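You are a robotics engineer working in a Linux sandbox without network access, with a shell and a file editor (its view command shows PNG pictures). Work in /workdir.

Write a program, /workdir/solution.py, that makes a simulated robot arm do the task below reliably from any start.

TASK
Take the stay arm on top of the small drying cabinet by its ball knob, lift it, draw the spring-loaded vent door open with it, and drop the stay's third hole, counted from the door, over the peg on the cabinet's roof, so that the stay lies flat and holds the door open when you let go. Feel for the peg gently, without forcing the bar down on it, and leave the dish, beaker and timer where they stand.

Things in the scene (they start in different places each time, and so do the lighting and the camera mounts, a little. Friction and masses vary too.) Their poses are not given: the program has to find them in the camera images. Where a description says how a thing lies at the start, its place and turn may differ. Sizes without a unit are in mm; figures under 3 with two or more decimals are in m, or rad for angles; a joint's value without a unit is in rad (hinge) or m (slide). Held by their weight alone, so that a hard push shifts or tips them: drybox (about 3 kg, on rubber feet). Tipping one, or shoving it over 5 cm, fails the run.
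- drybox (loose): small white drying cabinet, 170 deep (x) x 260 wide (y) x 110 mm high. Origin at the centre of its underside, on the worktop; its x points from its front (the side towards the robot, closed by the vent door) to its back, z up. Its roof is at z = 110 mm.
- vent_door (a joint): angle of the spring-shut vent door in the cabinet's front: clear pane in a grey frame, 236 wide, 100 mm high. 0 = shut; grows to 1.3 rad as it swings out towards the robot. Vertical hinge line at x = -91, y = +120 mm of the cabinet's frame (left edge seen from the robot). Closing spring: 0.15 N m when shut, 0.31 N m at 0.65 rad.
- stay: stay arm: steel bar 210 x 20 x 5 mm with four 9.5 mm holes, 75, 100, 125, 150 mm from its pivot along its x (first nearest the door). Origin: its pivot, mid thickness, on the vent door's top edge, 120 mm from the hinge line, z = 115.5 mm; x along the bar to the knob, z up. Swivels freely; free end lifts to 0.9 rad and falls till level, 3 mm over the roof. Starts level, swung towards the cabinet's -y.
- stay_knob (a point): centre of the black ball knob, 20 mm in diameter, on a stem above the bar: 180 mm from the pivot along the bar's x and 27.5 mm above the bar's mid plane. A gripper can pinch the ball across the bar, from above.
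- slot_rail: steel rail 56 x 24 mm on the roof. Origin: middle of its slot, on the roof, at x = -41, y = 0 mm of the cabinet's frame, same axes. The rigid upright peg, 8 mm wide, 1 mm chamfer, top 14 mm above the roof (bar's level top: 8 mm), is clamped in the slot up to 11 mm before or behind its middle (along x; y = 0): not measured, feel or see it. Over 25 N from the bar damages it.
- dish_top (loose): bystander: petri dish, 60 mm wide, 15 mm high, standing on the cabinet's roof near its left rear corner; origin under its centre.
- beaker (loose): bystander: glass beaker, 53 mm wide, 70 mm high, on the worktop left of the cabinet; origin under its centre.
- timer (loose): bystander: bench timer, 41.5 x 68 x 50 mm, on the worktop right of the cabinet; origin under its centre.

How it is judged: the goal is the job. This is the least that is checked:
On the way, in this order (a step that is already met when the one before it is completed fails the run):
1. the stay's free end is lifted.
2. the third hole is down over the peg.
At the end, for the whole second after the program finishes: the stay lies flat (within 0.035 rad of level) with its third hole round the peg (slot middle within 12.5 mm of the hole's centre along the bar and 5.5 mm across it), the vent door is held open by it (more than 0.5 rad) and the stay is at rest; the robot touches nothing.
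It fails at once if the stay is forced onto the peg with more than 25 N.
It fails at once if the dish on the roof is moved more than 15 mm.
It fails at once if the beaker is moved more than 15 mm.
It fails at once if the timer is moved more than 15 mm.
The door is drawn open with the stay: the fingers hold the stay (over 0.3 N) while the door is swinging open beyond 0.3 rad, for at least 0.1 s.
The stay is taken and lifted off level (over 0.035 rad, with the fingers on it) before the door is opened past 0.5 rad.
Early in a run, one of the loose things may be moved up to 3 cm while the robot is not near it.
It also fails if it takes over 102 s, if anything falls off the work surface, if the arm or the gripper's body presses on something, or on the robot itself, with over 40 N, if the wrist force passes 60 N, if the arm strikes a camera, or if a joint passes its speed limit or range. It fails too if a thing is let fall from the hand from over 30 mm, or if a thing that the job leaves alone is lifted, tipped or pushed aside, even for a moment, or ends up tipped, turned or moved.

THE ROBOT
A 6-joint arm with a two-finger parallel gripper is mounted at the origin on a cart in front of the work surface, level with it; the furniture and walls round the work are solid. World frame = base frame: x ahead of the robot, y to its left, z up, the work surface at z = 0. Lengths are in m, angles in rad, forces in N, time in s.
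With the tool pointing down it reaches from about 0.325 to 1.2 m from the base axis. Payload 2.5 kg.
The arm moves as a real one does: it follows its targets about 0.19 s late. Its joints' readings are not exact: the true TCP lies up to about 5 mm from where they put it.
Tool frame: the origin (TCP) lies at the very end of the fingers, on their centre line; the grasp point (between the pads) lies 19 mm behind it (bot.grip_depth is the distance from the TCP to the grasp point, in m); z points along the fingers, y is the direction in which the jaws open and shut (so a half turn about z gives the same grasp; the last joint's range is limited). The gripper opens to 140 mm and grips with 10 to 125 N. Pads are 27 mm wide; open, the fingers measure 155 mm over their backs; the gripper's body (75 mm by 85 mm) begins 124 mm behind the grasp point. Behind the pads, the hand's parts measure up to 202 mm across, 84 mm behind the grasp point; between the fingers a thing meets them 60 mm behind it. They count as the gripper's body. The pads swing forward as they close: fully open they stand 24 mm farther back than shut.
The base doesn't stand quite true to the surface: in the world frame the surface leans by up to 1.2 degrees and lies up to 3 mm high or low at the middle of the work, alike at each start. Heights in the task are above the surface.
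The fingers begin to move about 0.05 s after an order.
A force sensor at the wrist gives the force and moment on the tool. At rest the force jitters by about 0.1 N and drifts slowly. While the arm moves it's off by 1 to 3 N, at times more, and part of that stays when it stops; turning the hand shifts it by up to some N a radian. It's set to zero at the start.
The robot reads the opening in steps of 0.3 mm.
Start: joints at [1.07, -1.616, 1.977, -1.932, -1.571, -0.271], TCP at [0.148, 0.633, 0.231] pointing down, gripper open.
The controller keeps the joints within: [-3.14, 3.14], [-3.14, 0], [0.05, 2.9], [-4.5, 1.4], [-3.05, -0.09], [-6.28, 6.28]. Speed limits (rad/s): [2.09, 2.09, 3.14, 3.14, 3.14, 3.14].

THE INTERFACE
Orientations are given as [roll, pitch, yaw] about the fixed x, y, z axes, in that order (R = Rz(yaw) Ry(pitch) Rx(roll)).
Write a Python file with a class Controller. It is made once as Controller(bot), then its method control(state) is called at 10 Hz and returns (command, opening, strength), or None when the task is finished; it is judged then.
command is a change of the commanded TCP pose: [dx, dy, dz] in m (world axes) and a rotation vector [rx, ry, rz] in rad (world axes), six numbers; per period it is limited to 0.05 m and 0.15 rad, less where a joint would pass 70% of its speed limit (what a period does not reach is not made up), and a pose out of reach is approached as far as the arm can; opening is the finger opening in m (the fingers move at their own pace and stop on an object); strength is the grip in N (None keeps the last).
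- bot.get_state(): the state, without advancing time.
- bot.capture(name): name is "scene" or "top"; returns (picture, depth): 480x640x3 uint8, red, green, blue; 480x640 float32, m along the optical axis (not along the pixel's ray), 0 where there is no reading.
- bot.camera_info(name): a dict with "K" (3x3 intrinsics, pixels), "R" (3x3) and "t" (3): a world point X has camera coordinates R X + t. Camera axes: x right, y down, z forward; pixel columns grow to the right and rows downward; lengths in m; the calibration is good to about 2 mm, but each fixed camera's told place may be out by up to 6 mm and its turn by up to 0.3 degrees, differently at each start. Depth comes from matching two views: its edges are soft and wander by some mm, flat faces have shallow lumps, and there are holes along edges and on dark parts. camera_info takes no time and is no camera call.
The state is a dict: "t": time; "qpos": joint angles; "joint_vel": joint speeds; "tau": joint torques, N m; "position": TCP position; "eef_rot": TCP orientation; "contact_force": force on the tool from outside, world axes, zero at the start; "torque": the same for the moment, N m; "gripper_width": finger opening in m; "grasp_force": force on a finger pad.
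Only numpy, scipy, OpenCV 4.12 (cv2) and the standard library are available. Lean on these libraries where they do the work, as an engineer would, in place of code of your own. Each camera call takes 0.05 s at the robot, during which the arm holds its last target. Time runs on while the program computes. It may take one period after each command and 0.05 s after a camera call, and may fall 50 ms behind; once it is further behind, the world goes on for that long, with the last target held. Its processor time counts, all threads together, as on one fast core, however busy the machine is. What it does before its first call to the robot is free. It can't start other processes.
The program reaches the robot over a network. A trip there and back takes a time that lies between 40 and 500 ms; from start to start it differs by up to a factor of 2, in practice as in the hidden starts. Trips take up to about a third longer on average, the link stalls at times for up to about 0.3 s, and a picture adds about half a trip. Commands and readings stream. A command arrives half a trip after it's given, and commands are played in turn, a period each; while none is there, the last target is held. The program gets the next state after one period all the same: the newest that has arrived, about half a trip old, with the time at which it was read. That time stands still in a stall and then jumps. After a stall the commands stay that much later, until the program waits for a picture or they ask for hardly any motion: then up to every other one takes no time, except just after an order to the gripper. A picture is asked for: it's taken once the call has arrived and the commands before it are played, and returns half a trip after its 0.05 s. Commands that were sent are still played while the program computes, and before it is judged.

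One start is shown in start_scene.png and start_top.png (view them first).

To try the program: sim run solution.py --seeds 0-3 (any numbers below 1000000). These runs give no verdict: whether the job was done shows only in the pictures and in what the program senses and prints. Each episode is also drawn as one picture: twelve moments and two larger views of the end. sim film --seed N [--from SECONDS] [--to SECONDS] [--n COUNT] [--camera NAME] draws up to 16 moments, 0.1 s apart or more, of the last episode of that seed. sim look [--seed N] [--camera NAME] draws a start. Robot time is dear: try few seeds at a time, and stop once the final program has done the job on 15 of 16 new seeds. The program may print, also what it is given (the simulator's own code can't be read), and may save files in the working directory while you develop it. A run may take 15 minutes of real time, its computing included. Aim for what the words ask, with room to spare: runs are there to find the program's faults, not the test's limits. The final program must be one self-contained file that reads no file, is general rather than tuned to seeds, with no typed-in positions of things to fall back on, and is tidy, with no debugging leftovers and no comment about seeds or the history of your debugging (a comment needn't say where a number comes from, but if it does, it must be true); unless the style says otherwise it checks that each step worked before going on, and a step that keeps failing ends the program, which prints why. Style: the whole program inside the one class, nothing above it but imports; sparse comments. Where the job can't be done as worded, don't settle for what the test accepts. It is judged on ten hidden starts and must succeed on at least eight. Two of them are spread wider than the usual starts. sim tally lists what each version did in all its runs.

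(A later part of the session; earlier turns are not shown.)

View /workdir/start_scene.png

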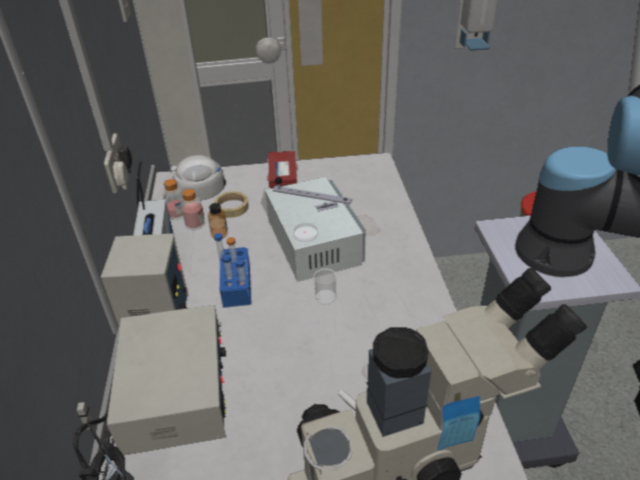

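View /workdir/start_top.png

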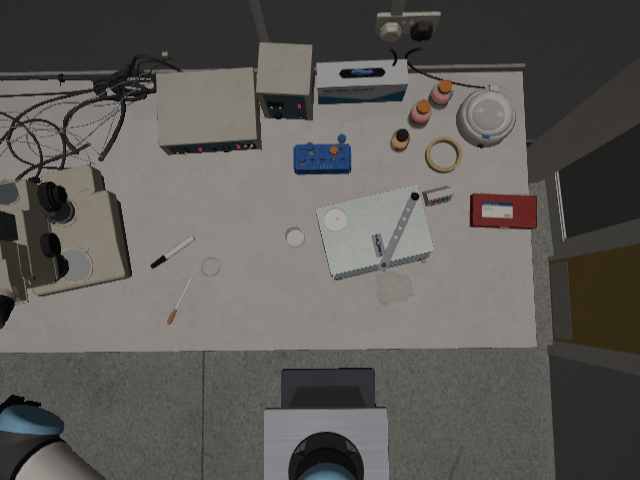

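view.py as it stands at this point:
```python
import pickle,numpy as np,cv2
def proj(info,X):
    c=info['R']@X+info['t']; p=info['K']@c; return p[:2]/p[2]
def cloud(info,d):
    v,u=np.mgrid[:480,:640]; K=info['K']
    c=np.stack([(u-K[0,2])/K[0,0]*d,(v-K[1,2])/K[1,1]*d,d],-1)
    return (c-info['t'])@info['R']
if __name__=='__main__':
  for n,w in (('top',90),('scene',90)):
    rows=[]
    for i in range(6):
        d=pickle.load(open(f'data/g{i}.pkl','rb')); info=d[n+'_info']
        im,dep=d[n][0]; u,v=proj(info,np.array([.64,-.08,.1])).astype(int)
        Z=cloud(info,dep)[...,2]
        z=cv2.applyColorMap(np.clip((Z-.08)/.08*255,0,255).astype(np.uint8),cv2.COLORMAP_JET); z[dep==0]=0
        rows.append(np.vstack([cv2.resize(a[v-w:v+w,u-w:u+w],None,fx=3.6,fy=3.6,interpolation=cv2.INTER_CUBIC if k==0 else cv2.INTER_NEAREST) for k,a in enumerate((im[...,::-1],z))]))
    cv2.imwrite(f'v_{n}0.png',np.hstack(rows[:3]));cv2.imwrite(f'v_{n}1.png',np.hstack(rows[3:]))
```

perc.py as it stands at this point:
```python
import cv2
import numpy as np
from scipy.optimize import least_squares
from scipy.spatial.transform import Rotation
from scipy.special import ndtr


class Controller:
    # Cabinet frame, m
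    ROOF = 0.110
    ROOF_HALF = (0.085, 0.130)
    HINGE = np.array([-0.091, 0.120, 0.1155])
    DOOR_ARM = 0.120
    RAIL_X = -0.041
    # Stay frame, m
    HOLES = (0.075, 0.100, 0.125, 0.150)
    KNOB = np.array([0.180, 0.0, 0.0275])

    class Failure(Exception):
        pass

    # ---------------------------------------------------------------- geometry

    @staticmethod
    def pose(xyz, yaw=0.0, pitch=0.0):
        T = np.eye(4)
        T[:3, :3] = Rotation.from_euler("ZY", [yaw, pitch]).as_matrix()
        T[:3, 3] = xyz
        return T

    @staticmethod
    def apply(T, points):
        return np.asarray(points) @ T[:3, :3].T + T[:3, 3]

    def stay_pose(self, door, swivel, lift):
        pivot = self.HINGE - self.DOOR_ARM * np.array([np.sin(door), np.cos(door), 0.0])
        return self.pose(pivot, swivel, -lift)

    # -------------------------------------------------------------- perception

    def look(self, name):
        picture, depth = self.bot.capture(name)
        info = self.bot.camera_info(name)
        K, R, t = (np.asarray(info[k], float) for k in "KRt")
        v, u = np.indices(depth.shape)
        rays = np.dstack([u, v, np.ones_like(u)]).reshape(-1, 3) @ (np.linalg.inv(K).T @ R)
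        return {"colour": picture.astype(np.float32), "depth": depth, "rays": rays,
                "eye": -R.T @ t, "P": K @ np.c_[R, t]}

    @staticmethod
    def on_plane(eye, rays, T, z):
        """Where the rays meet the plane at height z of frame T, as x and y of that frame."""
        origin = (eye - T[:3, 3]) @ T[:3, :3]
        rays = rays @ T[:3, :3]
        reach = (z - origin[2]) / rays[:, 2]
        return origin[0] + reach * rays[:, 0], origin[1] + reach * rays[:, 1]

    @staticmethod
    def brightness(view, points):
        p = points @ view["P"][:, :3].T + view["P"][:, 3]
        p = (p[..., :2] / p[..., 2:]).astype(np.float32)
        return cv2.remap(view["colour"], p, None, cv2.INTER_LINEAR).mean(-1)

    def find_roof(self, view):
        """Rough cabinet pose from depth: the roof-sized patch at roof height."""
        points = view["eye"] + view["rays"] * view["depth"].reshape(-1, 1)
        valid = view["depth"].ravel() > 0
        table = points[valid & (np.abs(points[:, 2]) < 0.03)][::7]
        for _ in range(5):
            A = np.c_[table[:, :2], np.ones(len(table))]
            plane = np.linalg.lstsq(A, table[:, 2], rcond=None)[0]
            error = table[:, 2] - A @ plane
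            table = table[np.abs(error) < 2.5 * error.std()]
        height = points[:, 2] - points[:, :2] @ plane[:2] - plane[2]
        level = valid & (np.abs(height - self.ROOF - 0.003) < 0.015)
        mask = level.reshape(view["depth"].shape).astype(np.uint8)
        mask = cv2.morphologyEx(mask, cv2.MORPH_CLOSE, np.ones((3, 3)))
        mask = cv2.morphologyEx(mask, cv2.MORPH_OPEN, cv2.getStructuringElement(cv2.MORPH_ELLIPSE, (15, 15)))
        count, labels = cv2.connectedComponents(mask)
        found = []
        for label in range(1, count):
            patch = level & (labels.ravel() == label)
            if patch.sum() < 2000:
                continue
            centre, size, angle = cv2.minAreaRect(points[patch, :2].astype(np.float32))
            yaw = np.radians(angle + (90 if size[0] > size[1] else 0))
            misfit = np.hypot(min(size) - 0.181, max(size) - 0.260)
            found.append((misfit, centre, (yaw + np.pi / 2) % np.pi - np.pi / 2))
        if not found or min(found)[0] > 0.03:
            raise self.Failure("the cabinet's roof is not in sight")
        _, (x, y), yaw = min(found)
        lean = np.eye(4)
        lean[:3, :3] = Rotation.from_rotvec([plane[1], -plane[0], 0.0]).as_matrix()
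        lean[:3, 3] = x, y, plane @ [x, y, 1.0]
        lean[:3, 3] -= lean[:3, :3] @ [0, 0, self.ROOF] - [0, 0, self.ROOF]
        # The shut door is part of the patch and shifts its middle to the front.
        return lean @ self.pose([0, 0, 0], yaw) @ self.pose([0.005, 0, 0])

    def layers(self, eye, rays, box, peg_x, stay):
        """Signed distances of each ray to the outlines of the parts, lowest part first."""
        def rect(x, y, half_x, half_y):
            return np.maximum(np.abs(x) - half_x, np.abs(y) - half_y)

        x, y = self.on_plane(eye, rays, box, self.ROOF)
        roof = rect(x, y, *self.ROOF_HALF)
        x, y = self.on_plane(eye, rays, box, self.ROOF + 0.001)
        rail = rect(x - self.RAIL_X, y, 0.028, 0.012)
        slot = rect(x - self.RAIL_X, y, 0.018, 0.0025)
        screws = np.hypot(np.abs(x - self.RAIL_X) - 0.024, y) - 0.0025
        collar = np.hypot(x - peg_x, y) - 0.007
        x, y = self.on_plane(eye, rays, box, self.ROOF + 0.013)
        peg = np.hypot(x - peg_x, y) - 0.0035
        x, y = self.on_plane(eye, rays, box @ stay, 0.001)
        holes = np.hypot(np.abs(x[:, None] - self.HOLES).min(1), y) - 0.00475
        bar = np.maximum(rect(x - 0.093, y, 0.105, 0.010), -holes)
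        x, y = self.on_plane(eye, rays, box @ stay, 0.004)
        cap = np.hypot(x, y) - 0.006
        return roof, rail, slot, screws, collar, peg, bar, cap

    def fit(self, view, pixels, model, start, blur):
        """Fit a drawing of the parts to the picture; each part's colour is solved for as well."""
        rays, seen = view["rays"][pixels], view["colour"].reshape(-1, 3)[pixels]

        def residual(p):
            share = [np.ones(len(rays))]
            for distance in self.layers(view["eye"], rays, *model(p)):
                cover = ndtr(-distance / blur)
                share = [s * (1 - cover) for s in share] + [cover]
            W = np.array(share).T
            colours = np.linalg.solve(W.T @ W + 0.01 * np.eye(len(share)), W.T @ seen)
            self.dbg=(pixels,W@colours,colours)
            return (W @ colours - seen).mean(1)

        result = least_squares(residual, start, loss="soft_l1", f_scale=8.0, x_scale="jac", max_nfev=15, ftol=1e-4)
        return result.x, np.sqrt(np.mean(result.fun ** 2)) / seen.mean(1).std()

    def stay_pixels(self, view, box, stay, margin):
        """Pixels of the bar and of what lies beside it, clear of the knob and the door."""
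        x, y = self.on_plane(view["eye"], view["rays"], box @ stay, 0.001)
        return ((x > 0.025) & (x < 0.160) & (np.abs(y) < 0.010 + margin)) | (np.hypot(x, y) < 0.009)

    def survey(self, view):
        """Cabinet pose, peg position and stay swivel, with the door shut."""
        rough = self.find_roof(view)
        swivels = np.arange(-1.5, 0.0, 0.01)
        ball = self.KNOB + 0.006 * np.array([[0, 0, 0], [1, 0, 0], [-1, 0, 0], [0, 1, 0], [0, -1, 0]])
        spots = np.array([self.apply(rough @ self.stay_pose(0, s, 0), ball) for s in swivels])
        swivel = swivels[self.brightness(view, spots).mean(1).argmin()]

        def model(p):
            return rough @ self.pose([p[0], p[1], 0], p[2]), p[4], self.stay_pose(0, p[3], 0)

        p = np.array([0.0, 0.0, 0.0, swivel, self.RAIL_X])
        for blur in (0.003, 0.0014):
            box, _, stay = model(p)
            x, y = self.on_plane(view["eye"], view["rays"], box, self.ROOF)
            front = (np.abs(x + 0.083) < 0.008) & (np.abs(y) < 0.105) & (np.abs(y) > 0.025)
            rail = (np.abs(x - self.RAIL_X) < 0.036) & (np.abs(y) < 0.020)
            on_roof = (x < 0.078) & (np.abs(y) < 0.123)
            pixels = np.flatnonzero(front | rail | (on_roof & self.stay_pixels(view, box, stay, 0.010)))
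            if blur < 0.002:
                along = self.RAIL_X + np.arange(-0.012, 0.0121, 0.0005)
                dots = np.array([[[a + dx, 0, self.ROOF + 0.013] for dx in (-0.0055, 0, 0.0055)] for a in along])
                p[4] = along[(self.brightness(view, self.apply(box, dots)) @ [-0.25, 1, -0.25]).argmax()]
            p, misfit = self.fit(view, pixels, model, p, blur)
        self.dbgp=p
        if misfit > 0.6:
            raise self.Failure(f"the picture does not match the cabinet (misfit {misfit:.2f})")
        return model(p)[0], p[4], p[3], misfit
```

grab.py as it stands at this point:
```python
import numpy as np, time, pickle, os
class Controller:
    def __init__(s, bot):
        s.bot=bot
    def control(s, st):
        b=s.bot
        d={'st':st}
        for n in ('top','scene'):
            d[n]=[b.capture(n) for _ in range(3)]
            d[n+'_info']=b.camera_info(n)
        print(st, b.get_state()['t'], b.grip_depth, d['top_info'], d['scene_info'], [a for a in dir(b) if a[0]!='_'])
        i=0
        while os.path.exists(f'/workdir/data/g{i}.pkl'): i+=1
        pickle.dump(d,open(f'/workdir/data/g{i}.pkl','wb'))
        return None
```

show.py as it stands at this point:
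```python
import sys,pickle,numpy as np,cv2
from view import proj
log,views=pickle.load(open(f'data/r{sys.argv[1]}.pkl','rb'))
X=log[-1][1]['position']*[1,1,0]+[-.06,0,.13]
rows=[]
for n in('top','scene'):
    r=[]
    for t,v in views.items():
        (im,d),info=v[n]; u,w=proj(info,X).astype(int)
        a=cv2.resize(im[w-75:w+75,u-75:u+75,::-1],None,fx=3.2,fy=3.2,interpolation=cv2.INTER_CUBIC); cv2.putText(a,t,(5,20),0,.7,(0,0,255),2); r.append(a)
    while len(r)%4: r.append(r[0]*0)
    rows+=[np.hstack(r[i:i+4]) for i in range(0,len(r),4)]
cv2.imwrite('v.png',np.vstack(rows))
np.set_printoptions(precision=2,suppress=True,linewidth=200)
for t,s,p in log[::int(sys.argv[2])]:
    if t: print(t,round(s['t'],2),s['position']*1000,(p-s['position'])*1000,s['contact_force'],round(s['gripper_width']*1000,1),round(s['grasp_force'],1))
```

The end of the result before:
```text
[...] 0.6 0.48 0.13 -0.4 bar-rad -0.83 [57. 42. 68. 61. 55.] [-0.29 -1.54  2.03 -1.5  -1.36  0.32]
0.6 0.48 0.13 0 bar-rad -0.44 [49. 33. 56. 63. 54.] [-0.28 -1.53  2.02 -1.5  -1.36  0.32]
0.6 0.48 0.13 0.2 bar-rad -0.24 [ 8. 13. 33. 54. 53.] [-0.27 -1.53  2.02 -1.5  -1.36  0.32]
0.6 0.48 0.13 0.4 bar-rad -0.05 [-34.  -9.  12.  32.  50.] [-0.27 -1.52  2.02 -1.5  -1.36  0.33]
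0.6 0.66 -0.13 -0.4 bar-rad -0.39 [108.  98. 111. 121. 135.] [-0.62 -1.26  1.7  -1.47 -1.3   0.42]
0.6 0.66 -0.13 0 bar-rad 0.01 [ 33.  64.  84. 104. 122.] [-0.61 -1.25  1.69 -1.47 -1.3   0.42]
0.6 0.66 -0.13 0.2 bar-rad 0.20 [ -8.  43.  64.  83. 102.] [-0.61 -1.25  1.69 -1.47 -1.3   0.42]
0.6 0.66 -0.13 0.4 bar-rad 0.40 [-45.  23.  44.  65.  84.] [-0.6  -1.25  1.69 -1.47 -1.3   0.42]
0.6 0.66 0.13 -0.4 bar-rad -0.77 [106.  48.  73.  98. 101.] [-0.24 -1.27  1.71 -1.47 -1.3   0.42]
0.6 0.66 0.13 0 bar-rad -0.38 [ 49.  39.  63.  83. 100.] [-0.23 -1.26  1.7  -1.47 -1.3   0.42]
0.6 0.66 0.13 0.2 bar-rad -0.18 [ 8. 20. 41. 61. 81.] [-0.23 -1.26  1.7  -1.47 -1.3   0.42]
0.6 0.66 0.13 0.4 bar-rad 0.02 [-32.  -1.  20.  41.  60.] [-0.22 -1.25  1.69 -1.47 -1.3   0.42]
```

```bash
cd /workdir; cat > solution.py <<'E'
import cv2
import numpy as np
from scipy.optimize import least_squares
from scipy.spatial.transform import Rotation
from scipy.special import ndtr


class Controller:
    """Props the cabinet's vent door open with the third hole of its stay.

    Poses are 4x4 matrices. The stay's place is (door, swivel, lift): the door's angle,
    the bar's heading in the cabinet's frame and its angle above level.
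    Each step of the job is a generator that yields one command per period.
    """

    # Cabinet frame, m
    ROOF = 0.110
    ROOF_HALF = (0.085, 0.130)
    HINGE = np.array([-0.091, 0.120, 0.1155])
    DOOR_ARM = 0.120
    RAIL_X = -0.041
    # Stay frame, m
    HOLES = (0.075, 0.100, 0.125, 0.150)
    THIRD_HOLE = np.array([HOLES[2], 0.0, -0.0025])
    KNOB = np.array([0.180, 0.0, 0.0275])
    KNOB_RADIUS = 0.010
    # Lifts, rad. The bar meets the peg's top at about 0.09.
    CARRY, HOVER, ENGAGED, NEAR_LEVEL, LET_GO = 0.18, 0.11, 0.06, 0.025, 0.005
    # The hand leans back and to the right, so that the top camera sees the bar past the arm.
    LEAN, LEAN_HEADING = 0.55, -0.55
    BALL_DEPTH = 0.013
    STANDOFF = 0.12
    OPEN = 0.05
    GRIP = 20.0
    TOUCH = 2.5
    LAST_PROBE_TIME = 78.0

    class Failure(Exception):
        pass

    def __init__(self, bot):
        self.bot = bot
        self.state = None
        self.target = None
        self.opening = 0.0
        self.box = self.peg_x = self.swivel = None
        self.grip = None
        # What must be added to a place seen by the top camera to send the hand there
        self.shift = np.zeros(3)
        self.finger_offsets = self.knob_offset = None
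        self.steps = self.job()

    def control(self, state):
        self.state = state
        try:
            return next(self.steps), self.opening, self.GRIP
        except StopIteration:
            print("Done: the stay lies flat over the peg and holds the door.")
        except self.Failure as failure:
            print(f"Stopped: {failure}.")
        return None

    # ----------------------------------------------------------------- the job

    def job(self):
        self.target = np.eye(4)
        self.target[:3, :3] = Rotation.from_euler("xyz", self.state["eef_rot"]).as_matrix()
        self.target[:3, 3] = self.state["position"]
        yield from self.retry(self.find_cabinet, 3)
        yield from self.retry(self.sight_fingers, 3)
        yield from self.retry(self.hook_stay, 2)
        yield from self.let_go()
        yield from self.retry(self.check_result, 2)

    def retry(self, step, tries):
        for left in reversed(range(tries)):
            try:
                return (yield from step())
            except self.Failure as failure:
                if not left:
                    raise
                print(f"Trying again: {failure}.")
                yield from self.hold(0.5)

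    def find_cabinet(self):
        """Survey the cabinet and choose how the hand will sit on the stay."""
        yield from self.hold(0.1)
        self.box, self.peg_x, self.swivel = self.survey(self.look("top"))
        seated = self.box @ self.stay_pose(*self.over_peg(0.0))
        x, y, _ = self.apply(seated, self.KNOB)
        skew = min(0.0, np.arctan2(y, x) + self.LEAN_HEADING - np.arctan2(seated[1, 0], seated[0, 0]))
        self.grip = self.pose(self.KNOB, skew, self.LEAN, np.pi) @ self.pose([0, 0, self.BALL_DEPTH])

    def sight_fingers(self):
        """Hold the shut fingers over the bare roof and see where each camera puts them."""
        goal = self.hand(0.0, self.swivel, 0.0)
        goal[:3, 3] = self.apply(self.box, [0.02, 0.04, self.ROOF + 0.065])
        yield from self.move(self.pose([0, 0, 0.06]) @ goal, limit=25.0)
        yield from self.move(goal)
        yield from self.settle()
        pads = [[x, y, z] for x in (-0.0135, 0.0135) for y in (-0.0075, 0.0075) for z in (0.0, -0.065)]
        self.finger_offsets = [self.silhouette_offset(self.look(name), goal[:3, 3], self.apply(goal, pads), "fingers")
                               for name in ("top", "scene")]

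    def hook_stay(self):
        if self.state["t"] > self.LAST_PROBE_TIME - 25.0:
            raise self.Failure("there is no time left for another try")
        yield from self.retry(self.take_knob, 3)
        try:
            yield from self.draw_door()
            yield from self.retry(self.align, 2)
            yield from self.feel_for_peg()
        except self.Failure as failure:
            print(f"Putting the stay back: {failure}.")
            yield from self.put_back()
            raise

    def take_knob(self):
        self.opening = self.OPEN
        yield from self.move(self.backed_off(self.hand(0.0, self.swivel, 0.0)))
        yield from self.settle()
        # The cabinet may have been moved since the first look.
        yield from self.find_cabinet()
        self.match_hand_to_knob()
        goal = self.hand(0.0, self.swivel, 0.0)
        try:
            yield from self.move(self.backed_off(goal, 0.04))
            yield from self.move(goal, speed=0.025, limit=8.0)
            yield from self.settle()
            self.opening = 0.0
            yield from self.wait_for(lambda: self.state["grasp_force"] > 0.7 * self.GRIP, 3.0)
            yield from self.hold(0.5)
            self.check_grip()
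        except self.Failure:
            yield from self.let_go()
            raise

    def match_hand_to_knob(self):
        """Compare knob and fingers within each camera, which cancels that camera's own error."""
        knob = self.apply(self.box @ self.stay_pose(0.0, self.swivel, 0.0), self.KNOB)
        self.knob_offset, _ = self.sight_knob(knob)
        (top, top_slope), (scene, scene_slope) = self.finger_offsets
        slope, gap = np.vstack([top_slope, scene_slope]), np.r_[-top, self.knob_offset - scene]
        shift = np.linalg.lstsq(slope, gap, rcond=None)[0]
        if np.linalg.norm(slope @ shift - gap) > 2.0 or np.linalg.norm(shift) > 0.025:
            raise self.Failure("the two cameras disagree about the knob and the fingers")
        self.shift = shift

    def draw_door(self):
        start = np.array([0.0, self.swivel, 0.0])
        lifted = np.array([0.06, self.swivel, self.CARRY])
        yield from self.carry(start, lifted, 1.5)
        self.check_grip()
        yield from self.carry(lifted, self.over_peg(self.CARRY), 3.5)
        yield from self.carry(self.over_peg(self.CARRY), self.over_peg(self.HOVER), 1.0)

    def align(self):
        """Steer the third hole over the peg by the top camera."""
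        wanted = self.over_peg(self.HOVER)
        for _ in range(4):
            yield from self.settle()
            self.check_grip()
            seen = self.track(self.look("top"), wanted)
            error = self.hand(*wanted)[:2, 3] - self.hand(*seen)[:2, 3]
            if np.linalg.norm(error) > 0.015:
                raise self.Failure("the stay is not where the hand should have brought it")
            self.shift[:2] += error
            yield from self.move(self.hand(*wanted), speed=0.01)
            if np.linalg.norm(error) < 0.0006:
                return
        raise self.Failure("the hole does not settle over the peg")

    def feel_for_peg(self):
        centre = self.shift.copy()
        spots = [(0.0, 0.0)] + [(0.002, k * np.pi / 2) for k in (0, 2, 1, 3)]
        spots += [(0.003, (k + 0.5) * np.pi / 2) for k in range(4)]
        for radius, angle in spots:
            if self.state["t"] > self.LAST_PROBE_TIME:
                break
            self.shift = centre + self.box[:3, :2] @ [radius * np.cos(angle), radius * np.sin(angle)]
            yield from self.move(self.hand(*self.over_peg(self.HOVER)), speed=0.01)
            yield from self.settle()
            self.check_grip()
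            lift = yield from self.lower()
            if lift < self.NEAR_LEVEL:
                return
            print("The bar met the peg; lifting it off.")
            yield from self.carry(self.over_peg(lift), self.over_peg(self.HOVER), 0.5)
        raise self.Failure("the third hole does not go over the peg")

    def lower(self):
        """Lower the bar until it is level or held up, giving way sideways. Returns the lift reached."""
        forces = []
        for _ in range(3):
            forces.append(self.state["contact_force"])
            yield from self.hold(0.1)
        rest = np.mean(forces, axis=0)
        sag = self.state["position"][2] - self.target[2, 3]
        lift, held_up = self.HOVER, 0
        while lift > self.LET_GO and held_up < 15:
            force = self.state["contact_force"] - rest
            if np.linalg.norm(force) > 10.0:
                break
            side = np.linalg.norm(force[:2])
            if side > 1.0:
                self.shift[:2] += 2e-5 * min(side - 1.0, 3.0) * force[:2] / side
            # The target stays just below the last reported height, which bounds the
            # push on the peg however late the readings come.
            lead = 0.0015 if self.NEAR_LEVEL < lift < self.ENGAGED else 0.0006
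            room = lead - (self.state["position"][2] - self.target[2, 3] - sag)
            drop = np.clip(room, 0.0, lead / 4) if force[2] < self.TOUCH else 0.0
            held_up = held_up + 1 if drop < 2e-5 else 0
            lift -= drop / self.KNOB[0]
            yield self.step(self.hand(*self.over_peg(lift)))
        return lift

    def let_go(self):
        yield from self.settle()
        self.opening = self.OPEN
        if not (yield from self.wait_for(lambda: self.state["gripper_width"] > self.OPEN - 0.005, 3.0)):
            raise self.Failure("the fingers do not open")
        yield from self.hold(0.3)
        yield from self.move(self.backed_off(self.target), limit=25.0)
        yield from self.settle()

    def put_back(self):
        """Ease the door shut and lay the stay where it was."""
        if self.has_knob():
            now = self.place_in_hand()
            raised, shut = np.r_[now[:2], self.CARRY], np.array([0.06, self.swivel, self.CARRY])
            yield from self.carry(now, raised, 1.0)
            yield from self.carry(raised, shut, 3.0)
            yield from self.carry(shut, np.array([0.02, self.swivel, self.NEAR_LEVEL]), 1.5)
        yield from self.let_go()

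    def check_result(self):
        yield from self.hold(0.3)
        stay = self.stay_pose(*self.track(self.look("top"), self.over_peg(0.0)))
        if np.linalg.norm(self.apply(stay, self.THIRD_HOLE)[:2] - [self.peg_x, 0.0]) > 0.003:
            raise self.Failure("the third hole is not round the peg after letting go")
        offset, slope = self.sight_knob(self.apply(self.box @ stay, self.KNOB))
        rise = (offset - self.knob_offset) @ slope[:, 2] / (slope[:, 2] @ slope[:, 2])
        if rise > 0.006:
            raise self.Failure("the stay does not lie flat after letting go")

    def has_knob(self):
        return abs(self.state["gripper_width"] - 2 * self.KNOB_RADIUS) < 0.005 and self.state["grasp_force"] > 5.0

    def check_grip(self):
        if not self.has_knob():
            raise self.Failure("the knob is not between the fingers")

    # ------------------------------------------------------------------ motion

    def step(self, goal):
        turn = Rotation.from_matrix(goal[:3, :3] @ self.target[:3, :3].T).as_rotvec()
        command = np.r_[goal[:3, 3] - self.target[:3, 3], turn]
        self.target = goal
        return command

    def follow(self, path, seconds, limit):
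        rest = np.array(self.state["contact_force"])
        count = int(np.ceil(seconds * 10))
        for k in range(1, count + 1):
            if np.linalg.norm(self.state["contact_force"] - rest) > limit:
                raise self.Failure("the hand met an unexpected force")
            yield self.step(path((1 - np.cos(np.pi * k / count)) / 2))

    def move(self, goal, speed=0.18, limit=15.0):
        start = self.target
        travel = goal[:3, 3] - start[:3, 3]
        turn = Rotation.from_matrix(goal[:3, :3] @ start[:3, :3].T).as_rotvec()

        def path(s):
            T = self.pose(start[:3, 3] + s * travel)
            T[:3, :3] = Rotation.from_rotvec(s * turn).as_matrix() @ start[:3, :3]
            return T

        yield from self.follow(path, 0.4 + max(np.linalg.norm(travel) / speed, np.linalg.norm(turn) / 0.6), limit)

    def carry(self, start, end, seconds):
        yield from self.follow(lambda s: self.hand(*(start + s * (end - start))), seconds, 15.0)

    def hold(self, seconds):
        for _ in range(round(seconds * 10)):
            yield np.zeros(6)

    def wait_for(self, condition, seconds):
        for _ in range(round(seconds * 10)):
            if condition():
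                return True
            yield np.zeros(6)
        return False

    def settle(self):
        def still():
            return (np.linalg.norm(self.state["position"] - self.target[:3, 3]) < 0.002
                    and np.abs(self.state["joint_vel"]).max() < 0.008)

        yield from self.hold(0.7)
        if not (yield from self.wait_for(still, 3.0)):
            raise self.Failure("the arm does not reach its target")

    # ---------------------------------------------------------------- geometry

    @staticmethod
    def pose(xyz, yaw=0.0, pitch=0.0, roll=0.0):
        T = np.eye(4)
        T[:3, :3] = Rotation.from_euler("ZYX", [yaw, pitch, roll]).as_matrix()
        T[:3, 3] = xyz
        return T

    @staticmethod
    def apply(T, points):
        return np.asarray(points) @ T[:3, :3].T + T[:3, 3]

    def stay_pose(self, door, swivel, lift):
        pivot = self.HINGE - self.DOOR_ARM * np.array([np.sin(door), np.cos(door), 0.0])
        return self.pose(pivot, swivel, -lift)

    def over_peg(self, lift):
        """The stay's place with the third hole straight over the peg."""
        reach = self.THIRD_HOLE[0] * np.cos(lift) - self.THIRD_HOLE[2] * np.sin(lift)
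        x, y = self.peg_x - self.HINGE[0], self.HINGE[1]
        span = np.hypot(x, y)
        door = np.arccos((span ** 2 + self.DOOR_ARM ** 2 - reach ** 2) / (2 * span * self.DOOR_ARM)) - np.arctan2(x, y)
        swivel = np.arctan2(self.DOOR_ARM * np.cos(door) - y, self.DOOR_ARM * np.sin(door) + x)
        return np.array([door, swivel, lift])

    def hand(self, door, swivel, lift):
        return self.pose(self.shift) @ self.box @ self.stay_pose(door, swivel, lift) @ self.grip

    def place_in_hand(self):
        return least_squares(lambda p: (self.hand(*p) - self.target)[:3, 3], self.over_peg(self.HOVER)).x

    def backed_off(self, hand, distance=STANDOFF):
        return hand @ self.pose([0, 0, -distance])

    # -------------------------------------------------------------- perception

    def look(self, name):
        picture, depth = self.bot.capture(name)
        info = self.bot.camera_info(name)
        K, R, t = (np.asarray(info[key], float) for key in "KRt")
        v, u = np.indices(depth.shape)
        rays = np.dstack([u, v, np.ones_like(u)]).reshape(-1, 3) @ (np.linalg.inv(K).T @ R)
        return {"colour": picture.astype(np.float32), "depth": depth, "rays": rays,
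                "eye": -R.T @ t, "P": K @ np.c_[R, t]}

    def project(self, view, points):
        p = self.apply(view["P"], points)
        return p[..., :2] / p[..., 2:]

    def brightness(self, view, points):
        pixels = self.project(view, points).astype(np.float32)
        return cv2.remap(view["colour"], pixels, None, cv2.INTER_LINEAR).mean(-1)

    @staticmethod
    def on_plane(eye, rays, T, z):
        """Where the rays meet the plane at height z of frame T, as x and y of that frame."""
        origin = (eye - T[:3, 3]) @ T[:3, :3]
        rays = rays @ T[:3, :3]
        reach = (z - origin[2]) / rays[:, 2]
        return origin[0] + reach * rays[:, 0], origin[1] + reach * rays[:, 1]

    def silhouette_offset(self, view, centre, solid, name):
        """Pixels by which a black convex solid is seen off its expected place, and pixels per m there."""
        zoom, half, search = 4, 32, 40
        middle = self.project(view, centre)
        size = 2 * (half + search) + 1
        warp = np.c_[zoom * np.eye(2), half + search - zoom * middle]
        patch = cv2.warpAffine(view["colour"].max(-1), warp, (size, size), borderMode=cv2.BORDER_REPLICATE)
        patch = np.minimum(patch, np.float32(0.75 * np.percentile(patch, 75)))
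        outline = np.round(zoom * (self.project(view, solid) - middle) + half).astype(np.int32)
        template = np.ones((2 * half + 1, 2 * half + 1), np.float32)
        cv2.fillConvexPoly(template, cv2.convexHull(outline), 0.0)
        template = cv2.GaussianBlur(template, (0, 0), 0.5 * zoom)
        _, score, _, best = cv2.minMaxLoc(cv2.matchTemplate(patch, template, cv2.TM_CCOEFF_NORMED))
        if score < 0.6:
            raise self.Failure(f"a camera does not find the {name}")
        slope = (self.project(view, centre + 0.001 * np.eye(3)) - middle).T / 0.001
        return (np.array(best) - search) / zoom, slope

    def sight_knob(self, knob):
        ball = Rotation.create_group("I").apply([0.3, 0.5, 0.8])
        ball *= self.KNOB_RADIUS / np.linalg.norm(ball[0])
        return self.silhouette_offset(self.look("scene"), knob, knob + ball, "knob")

    def find_roof(self, view):
        """Rough cabinet pose from depth: the roof-sized patch at roof height."""
        points = view["eye"] + view["rays"] * view["depth"].reshape(-1, 1)
        valid = view["depth"].ravel() > 0
        table = points[valid & (np.abs(points[:, 2]) < 0.03)][::7]
        for _ in range(5):
            A = np.c_[table[:, :2], np.ones(len(table))]
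            plane = np.linalg.lstsq(A, table[:, 2], rcond=None)[0]
            error = table[:, 2] - A @ plane
            table = table[np.abs(error) < 2.5 * error.std()]
        height = points[:, 2] - points[:, :2] @ plane[:2] - plane[2]
        level = valid & (np.abs(height - self.ROOF - 0.003) < 0.015)
        mask = level.reshape(view["depth"].shape).astype(np.uint8)
        mask = cv2.morphologyEx(mask, cv2.MORPH_CLOSE, np.ones((3, 3)))
        mask = cv2.morphologyEx(mask, cv2.MORPH_OPEN, cv2.getStructuringElement(cv2.MORPH_ELLIPSE, (15, 15)))
        count, labels = cv2.connectedComponents(mask)
        found = []
        for label in range(1, count):
            patch = level & (labels.ravel() == label)
            if patch.sum() < 2000:
                continue
            centre, size, angle = cv2.minAreaRect(points[patch, :2].astype(np.float32))
            yaw = np.radians(angle + (90 if size[0] > size[1] else 0))
            # The shut door is part of the patch: it deepens it and moves its middle to the front.
            misfit = np.hypot(min(size) - 2 * self.ROOF_HALF[0] - 0.011, max(size) - 2 * self.ROOF_HALF[1])
            found.append((misfit, centre, (yaw + np.pi / 2) % np.pi - np.pi / 2))
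        if not found or min(found)[0] > 0.03:
            raise self.Failure("the cabinet's roof is not in sight")
        _, (x, y), yaw = min(found)
        roof = self.pose([x, y, plane @ [x, y, 1.0] + self.ROOF], pitch=-plane[0], roll=plane[1])
        return roof @ self.pose([0, 0, 0], yaw) @ self.pose([0.008, 0, -self.ROOF])

    def layers(self, eye, rays, box, peg_x, stay):
        """Signed distances of each ray to the outlines of the parts, lowest part first."""
        def rect(x, y, half_x, half_y):
            return np.maximum(np.abs(x) - half_x, np.abs(y) - half_y)

        x, y = self.on_plane(eye, rays, box, self.ROOF)
        roof = rect(x, y, *self.ROOF_HALF)
        x, y = self.on_plane(eye, rays, box, self.ROOF + 0.001)
        rail = rect(x - self.RAIL_X, y, 0.028, 0.012)
        slot = rect(x - self.RAIL_X, y, 0.018, 0.0025)
        screws = np.hypot(np.abs(x - self.RAIL_X) - 0.024, y) - 0.0025
        collar = np.hypot(x - peg_x, y) - 0.007
        x, y = self.on_plane(eye, rays, box, self.ROOF + 0.013)
        peg = np.hypot(x - peg_x, y) - 0.0035
        x, y = self.on_plane(eye, rays, box @ stay, 0.001)
        holes = np.hypot(np.abs(x[:, None] - self.HOLES).min(1), y) - 0.0045
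        bar = np.maximum(rect(x - 0.093, y, 0.105, 0.010), -holes)
        x, y = self.on_plane(eye, rays, box @ stay, 0.004)
        pivot_cap = np.hypot(x, y) - 0.006
        return roof, rail, slot, screws, collar, peg, bar, pivot_cap

    def fit(self, view, mask, model, start, blur):
        """Fit a drawing of the parts to the picture, solving for each part's colour as well."""
        rays, seen = view["rays"][mask], view["colour"].reshape(-1, 3)[mask].mean(1)

        def residual(p):
            shares = [np.ones(len(rays))]
            for distance in self.layers(view["eye"], rays, *model(p)):
                cover = ndtr(-distance / blur)
                shares = [share * (1 - cover) for share in shares] + [cover]
            W = np.array(shares).T
            return W @ np.linalg.solve(W.T @ W + 0.01 * np.eye(len(shares)), W.T @ seen) - seen

        result = least_squares(residual, start, loss="soft_l1", f_scale=8.0, x_scale="jac", max_nfev=15, ftol=1e-4)
        return result.x, np.sqrt(np.mean(result.fun ** 2)) / seen.std()

    def stay_mask(self, view, stay, margin):
        """Pixels of the bar and of what lies beside it, clear of the fingers and the door."""
        x, y = self.on_plane(view["eye"], view["rays"], stay, 0.001)
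        return ((x > 0.025) & (x < 0.140) & (np.abs(y) < 0.010 + margin)) | (np.hypot(x, y) < 0.009)

    def survey(self, view):
        """Cabinet pose, peg position and stay swivel, with the door shut."""
        rough = self.find_roof(view)
        swivels = np.arange(-1.5, 0.0, 0.01)
        ball = self.KNOB + 0.006 * np.array([[0, 0, 0], [1, 0, 0], [-1, 0, 0], [0, 1, 0], [0, -1, 0]])
        spots = np.array([self.apply(rough @ self.stay_pose(0.0, s, 0.0), ball) for s in swivels])
        swivel = swivels[self.brightness(view, spots).mean(1).argmin()]

        def model(p):
            return rough @ self.pose([p[0], p[1], 0], p[2]), p[4], self.stay_pose(0.0, p[3], 0.0)

        def refine(p, blur):
            box, _, stay = model(p)
            x, y = self.on_plane(view["eye"], view["rays"], box, self.ROOF)
            front = (np.abs(x + 0.083) < 0.008) & (np.abs(y) < 0.105) & (np.abs(y) > 0.025)
            rail = (np.abs(x - self.RAIL_X) < 0.036) & (np.abs(y) < 0.020)
            bar = self.stay_mask(view, box @ stay, 0.010) & (x < 0.078) & (np.abs(y) < 0.123)
            return self.fit(view, front | rail | bar, model, p, blur)

        p, _ = refine(np.array([0.0, 0.0, 0.0, swivel, self.RAIL_X]), 0.003)
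        # The peg shows as a light dot in the dark slot.
        along = self.RAIL_X + np.arange(-0.012, 0.0121, 0.0005)
        dots = [[[a + dx, 0.0, self.ROOF + 0.013] for dx in (-0.0055, 0.0, 0.0055)] for a in along]
        p[4] = along[(self.brightness(view, self.apply(model(p)[0], dots)) @ [-0.25, 1.0, -0.25]).argmax()]
        p, misfit = refine(p, 0.0014)
        if misfit > 0.5 or abs(p[4] - self.RAIL_X) > 0.013:
            raise self.Failure("the picture does not match the shut cabinet")
        return model(p)[0], p[4], p[3]

    def track(self, view, expected):
        """The stay's place as the top camera sees it, given its lift."""
        def model(p):
            return self.box, self.peg_x, self.stay_pose(*p, expected[2])

        p = expected[:2]
        for blur, margin in ((0.004, 0.016), (0.0025, 0.010), (0.0014, 0.007)):
            p, misfit = self.fit(view, self.stay_mask(view, self.box @ model(p)[2], margin), model, p, blur)
        if misfit > 0.6:
            raise self.Failure("the stay is not seen over the peg")
        return np.r_[p, expected[2]]
E
cat > mk.py <<'E'
# builds an instrumented copy of solution.py: python3 mk.py [injected error x mm] [y mm]
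import sys
ex,ey=(float(a) for a in (sys.argv[1:3] or (0,0)))
s=open('solution.py').read().replace('class Controller:','class Base:')
s+=f'''

class Controller(Base):
    def __init__(s,bot):
        super().__init__(bot); s.log=[]; s.views={{}}; s.tag=''; np.set_printoptions(precision=2,suppress=True)
    def control(s,st):
        r=super().control(st); s.log.append((s.tag,st,s.target[:3,3].copy()))
        if r is None:
            import pickle
            n='%d_%d'%(s.box[0,3]*1000,s.box[1,3]*1000); print('saved',n)
            pickle.dump((s.log,s.views),open(f'/workdir/data/r{{n}}.pkl','wb'))
        return r
    def look(s,n):
        v=super().look(n); s.views['%s %.1f'%(n,s.state['t'])]=(v['colour'].astype(np.uint8),v['depth'],s.bot.camera_info(n)); return v
    def fit(s,*a):
        r=super().fit(*a); s.mf=r[1]; return r
    def survey(s,v):
        r=super().survey(v); print('t%.1f box'%s.state['t'],r[0][:3,3]*1e3,'yaw %.2f peg %.1f sw %.2f mf %.2f'%(np.arctan2(r[0][1,0],r[0][0,0]),r[1]*1e3+41,r[2],s.mf)); return r
    def track(s,v,e):
        r=super().track(v,e); print('t%.1f track hole err'%s.state['t'],(s.apply(s.stay_pose(*r),s.THIRD_HOLE)[:2]-[s.peg_x,0])*1e3,'door %.2f mf %.2f w %.1f'%(r[0],s.mf,s.state['gripper_width']*1e3)); return r
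    def silhouette_offset(s,*a):
        o=cv2.minMaxLoc
        def f(x):
            r=o(x); s.sc=r[1]; return r
        cv2.minMaxLoc=f
        try: r=super().silhouette_offset(*a)
        finally: cv2.minMaxLoc=o
        print(a[-1],r[0],'%.2f'%s.sc,end='; '); return r
    def match_hand_to_knob(s):
        super().match_hand_to_knob(); s.s0=s.shift.copy()
        (a,A),(b,B)=s.finger_offsets
        print('shift',s.shift*1e3,'res %.2f'%np.linalg.norm(np.vstack([A,B])@s.shift-np.r_[-a,s.knob_offset-b]),'skew %.2f'%np.arctan2(s.grip[1,0],s.grip[0,0]))
    def feel_for_peg(s):
        s.shift=s.shift+s.box[:3,:2]@[{ex}e-3,{ey}e-3]
        yield from super().feel_for_peg()
    def lower(s):
        s.tag='lower'; i=len(s.log); a=s.shift.copy(); t=s.state['t']
        r=yield from super().lower()
        F=np.array([l[1]['contact_force'] for l in s.log[i:]]); F-=F[:3].mean(0)
        print('t%.1f-%.1f lower to %.3f peak side %.1f up %.1f gave'%(t,s.state['t'],r,np.linalg.norm(F[:,:2],axis=1).max(),F[:,2].max()),(s.shift-a)[:2]*1e3); s.tag='after'
        return r
'''
open('dbg.py','w').write(s)
E
cat > show.py <<'E'
import sys,pickle,numpy as np,cv2
from view import proj
log,views=pickle.load(open(f'data/r{sys.argv[1]}.pkl','rb'))
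x,y=(int(a)/1e3 for a in sys.argv[1].split('_'));X=np.array([x-.03,y-.02,.13])
r=[]
for t,(im,d,info) in views.items():
    u,w=proj(info,X).astype(int)
    a=cv2.resize(im[w-80:w+80,u-80:u+80,::-1],None,fx=3,fy=3,interpolation=cv2.INTER_CUBIC); cv2.putText(a,t,(5,20),0,.7,(0,0,255),2); r.append(a)
while len(r)%4: r.append(r[0]*0)
cv2.imwrite('v.png',np.vstack([np.hstack(r[i:i+4]) for i in range(0,len(r),4)]))
np.set_printoptions(precision=2,suppress=True,linewidth=200)
if len(sys.argv)>2:
  for t,s,p in log[::int(sys.argv[2])]:
    if float(sys.argv[3])<s['t']<float(sys.argv[4]): print(t,round(s['t'],2),s['position']*1000,(p-s['position'])*1000,s['contact_force'],round(s['gripper_width']*1000,1))
E
python3 mk.py; sim run dbg.py --seeds 1-3
```

```text
seed 1: ran (47.63 s, 0.56 s of it while the program computed)
  peaks (forces smoothed over 0.04 s; joint_speed as a share of its limit): {'wrist_N': 2.96, 'joint_speed': 0.26}
  printed:
    t0.0 box [554.23  88.22  -5.46] yaw 0.27 peg 5.1 sw -0.93 mf 0.17
    fingers [-4.    1.75] 0.98; fingers [-1.25  2.5 ] 0.89; t10.5 box [554.34  88.27  -5.54] yaw 0.27 peg 5.1 sw -0.93 mf 0.17
    knob [-3.75 -0.25] 0.90; shift [ 3.9  -9.17  0.2 ] res 0.05 skew -0.50
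    t23.1 track hole err [0.22 0.48] door 0.60 mf 0.22 w 17.7
    t24.9 track hole err [-0.01  0.11] door 0.60 mf 0.21 w 17.7
    t27.0-41.6 lower to 0.005 peak side 0.7 up 0.3 gave [0. 0.]
    t45.2 track hole err [ 0.83 -0.47] door 0.60 mf 0.21 w 49.9
    knob [-4.   -0.25] 0.87; Done: the stay lies flat over the peg and holds the door.
    saved 554_88
seed 2: ran (47.79 s, 0.67 s of it while the program computed)
  peaks (forces smoothed over 0.04 s; joint_speed as a share of its limit): {'wrist_N': 2.9, 'joint_speed': 0.27}
  printed:
    t0.0 box [622.33  -3.98   4.24] yaw -0.25 peg 9.4 sw -0.61 mf 0.21
    fingers [-1.75 -2.5 ] 0.97; fingers [1.25 4.75] 0.93; t10.3 box [622.39  -4.01   4.32] yaw -0.25 peg 9.4 sw -0.61 mf 0.21
    knob [2.25 6.25] 0.93; shift [-3.18 -3.9  -7.79] res 0.77 skew -0.18
    t22.9 track hole err [0.09 0.58] door 0.56 mf 0.31 w 17.7
    t24.7 track hole err [0.05 0.17] door 0.56 mf 0.31 w 17.7
    t27.0-41.8 lower to 0.005 peak side 0.6 up 0.3 gave [0. 0.]
    t45.3 track hole err [ 1.17 -0.39] door 0.55 mf 0.30 w 49.9
    knob [2.75 6.25] 0.92; Done: the stay lies flat over the peg and holds the door.
    saved 622_-4
seed 3: ran (49.04 s, 0.57 s of it while the program computed)
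  peaks (forces smoothed over 0.04 s; joint_speed as a share of its limit): {'wrist_N': 3.08, 'joint_speed': 0.31}
  printed:
    t0.0 box [571.2  -87.84   2.75] yaw 0.05 peg 1.6 sw -0.90 mf 0.18
    fingers [ 1.  -0.5] 0.97; fingers [-1.5 -0.5] 0.92; t10.7 box [571.29 -87.84   2.79] yaw 0.05 peg 1.6 sw -0.90 mf 0.18
    knob [-0.75  2.75] 0.77; shift [-0.76  2.27 -7.56] res 0.42 skew -0.58
    t23.2 track hole err [-0.08  0.84] door 0.63 mf 0.23 w 17.7
    t25.1 track hole err [-0.13  0.08] door 0.63 mf 0.23 w 17.7
    t27.3-42.8 lower to 0.005 peak side 0.5 up 0.3 gave [0. 0.]
    t46.5 track hole err [ 1.44 -0.25] door 0.62 mf 0.23 w 49.9
    knob [-1.25  2.25] 0.88; Done: the stay lies flat over the peg and holds the door.
    saved 571_-87
seed 1 drawn, picture: /workdir/pics/film_10_1.png
seed 2 drawn, picture: /workdir/pics/film_10_2.png
seed 3 drawn, picture: /workdir/pics/film_10_3.png
3 run
```

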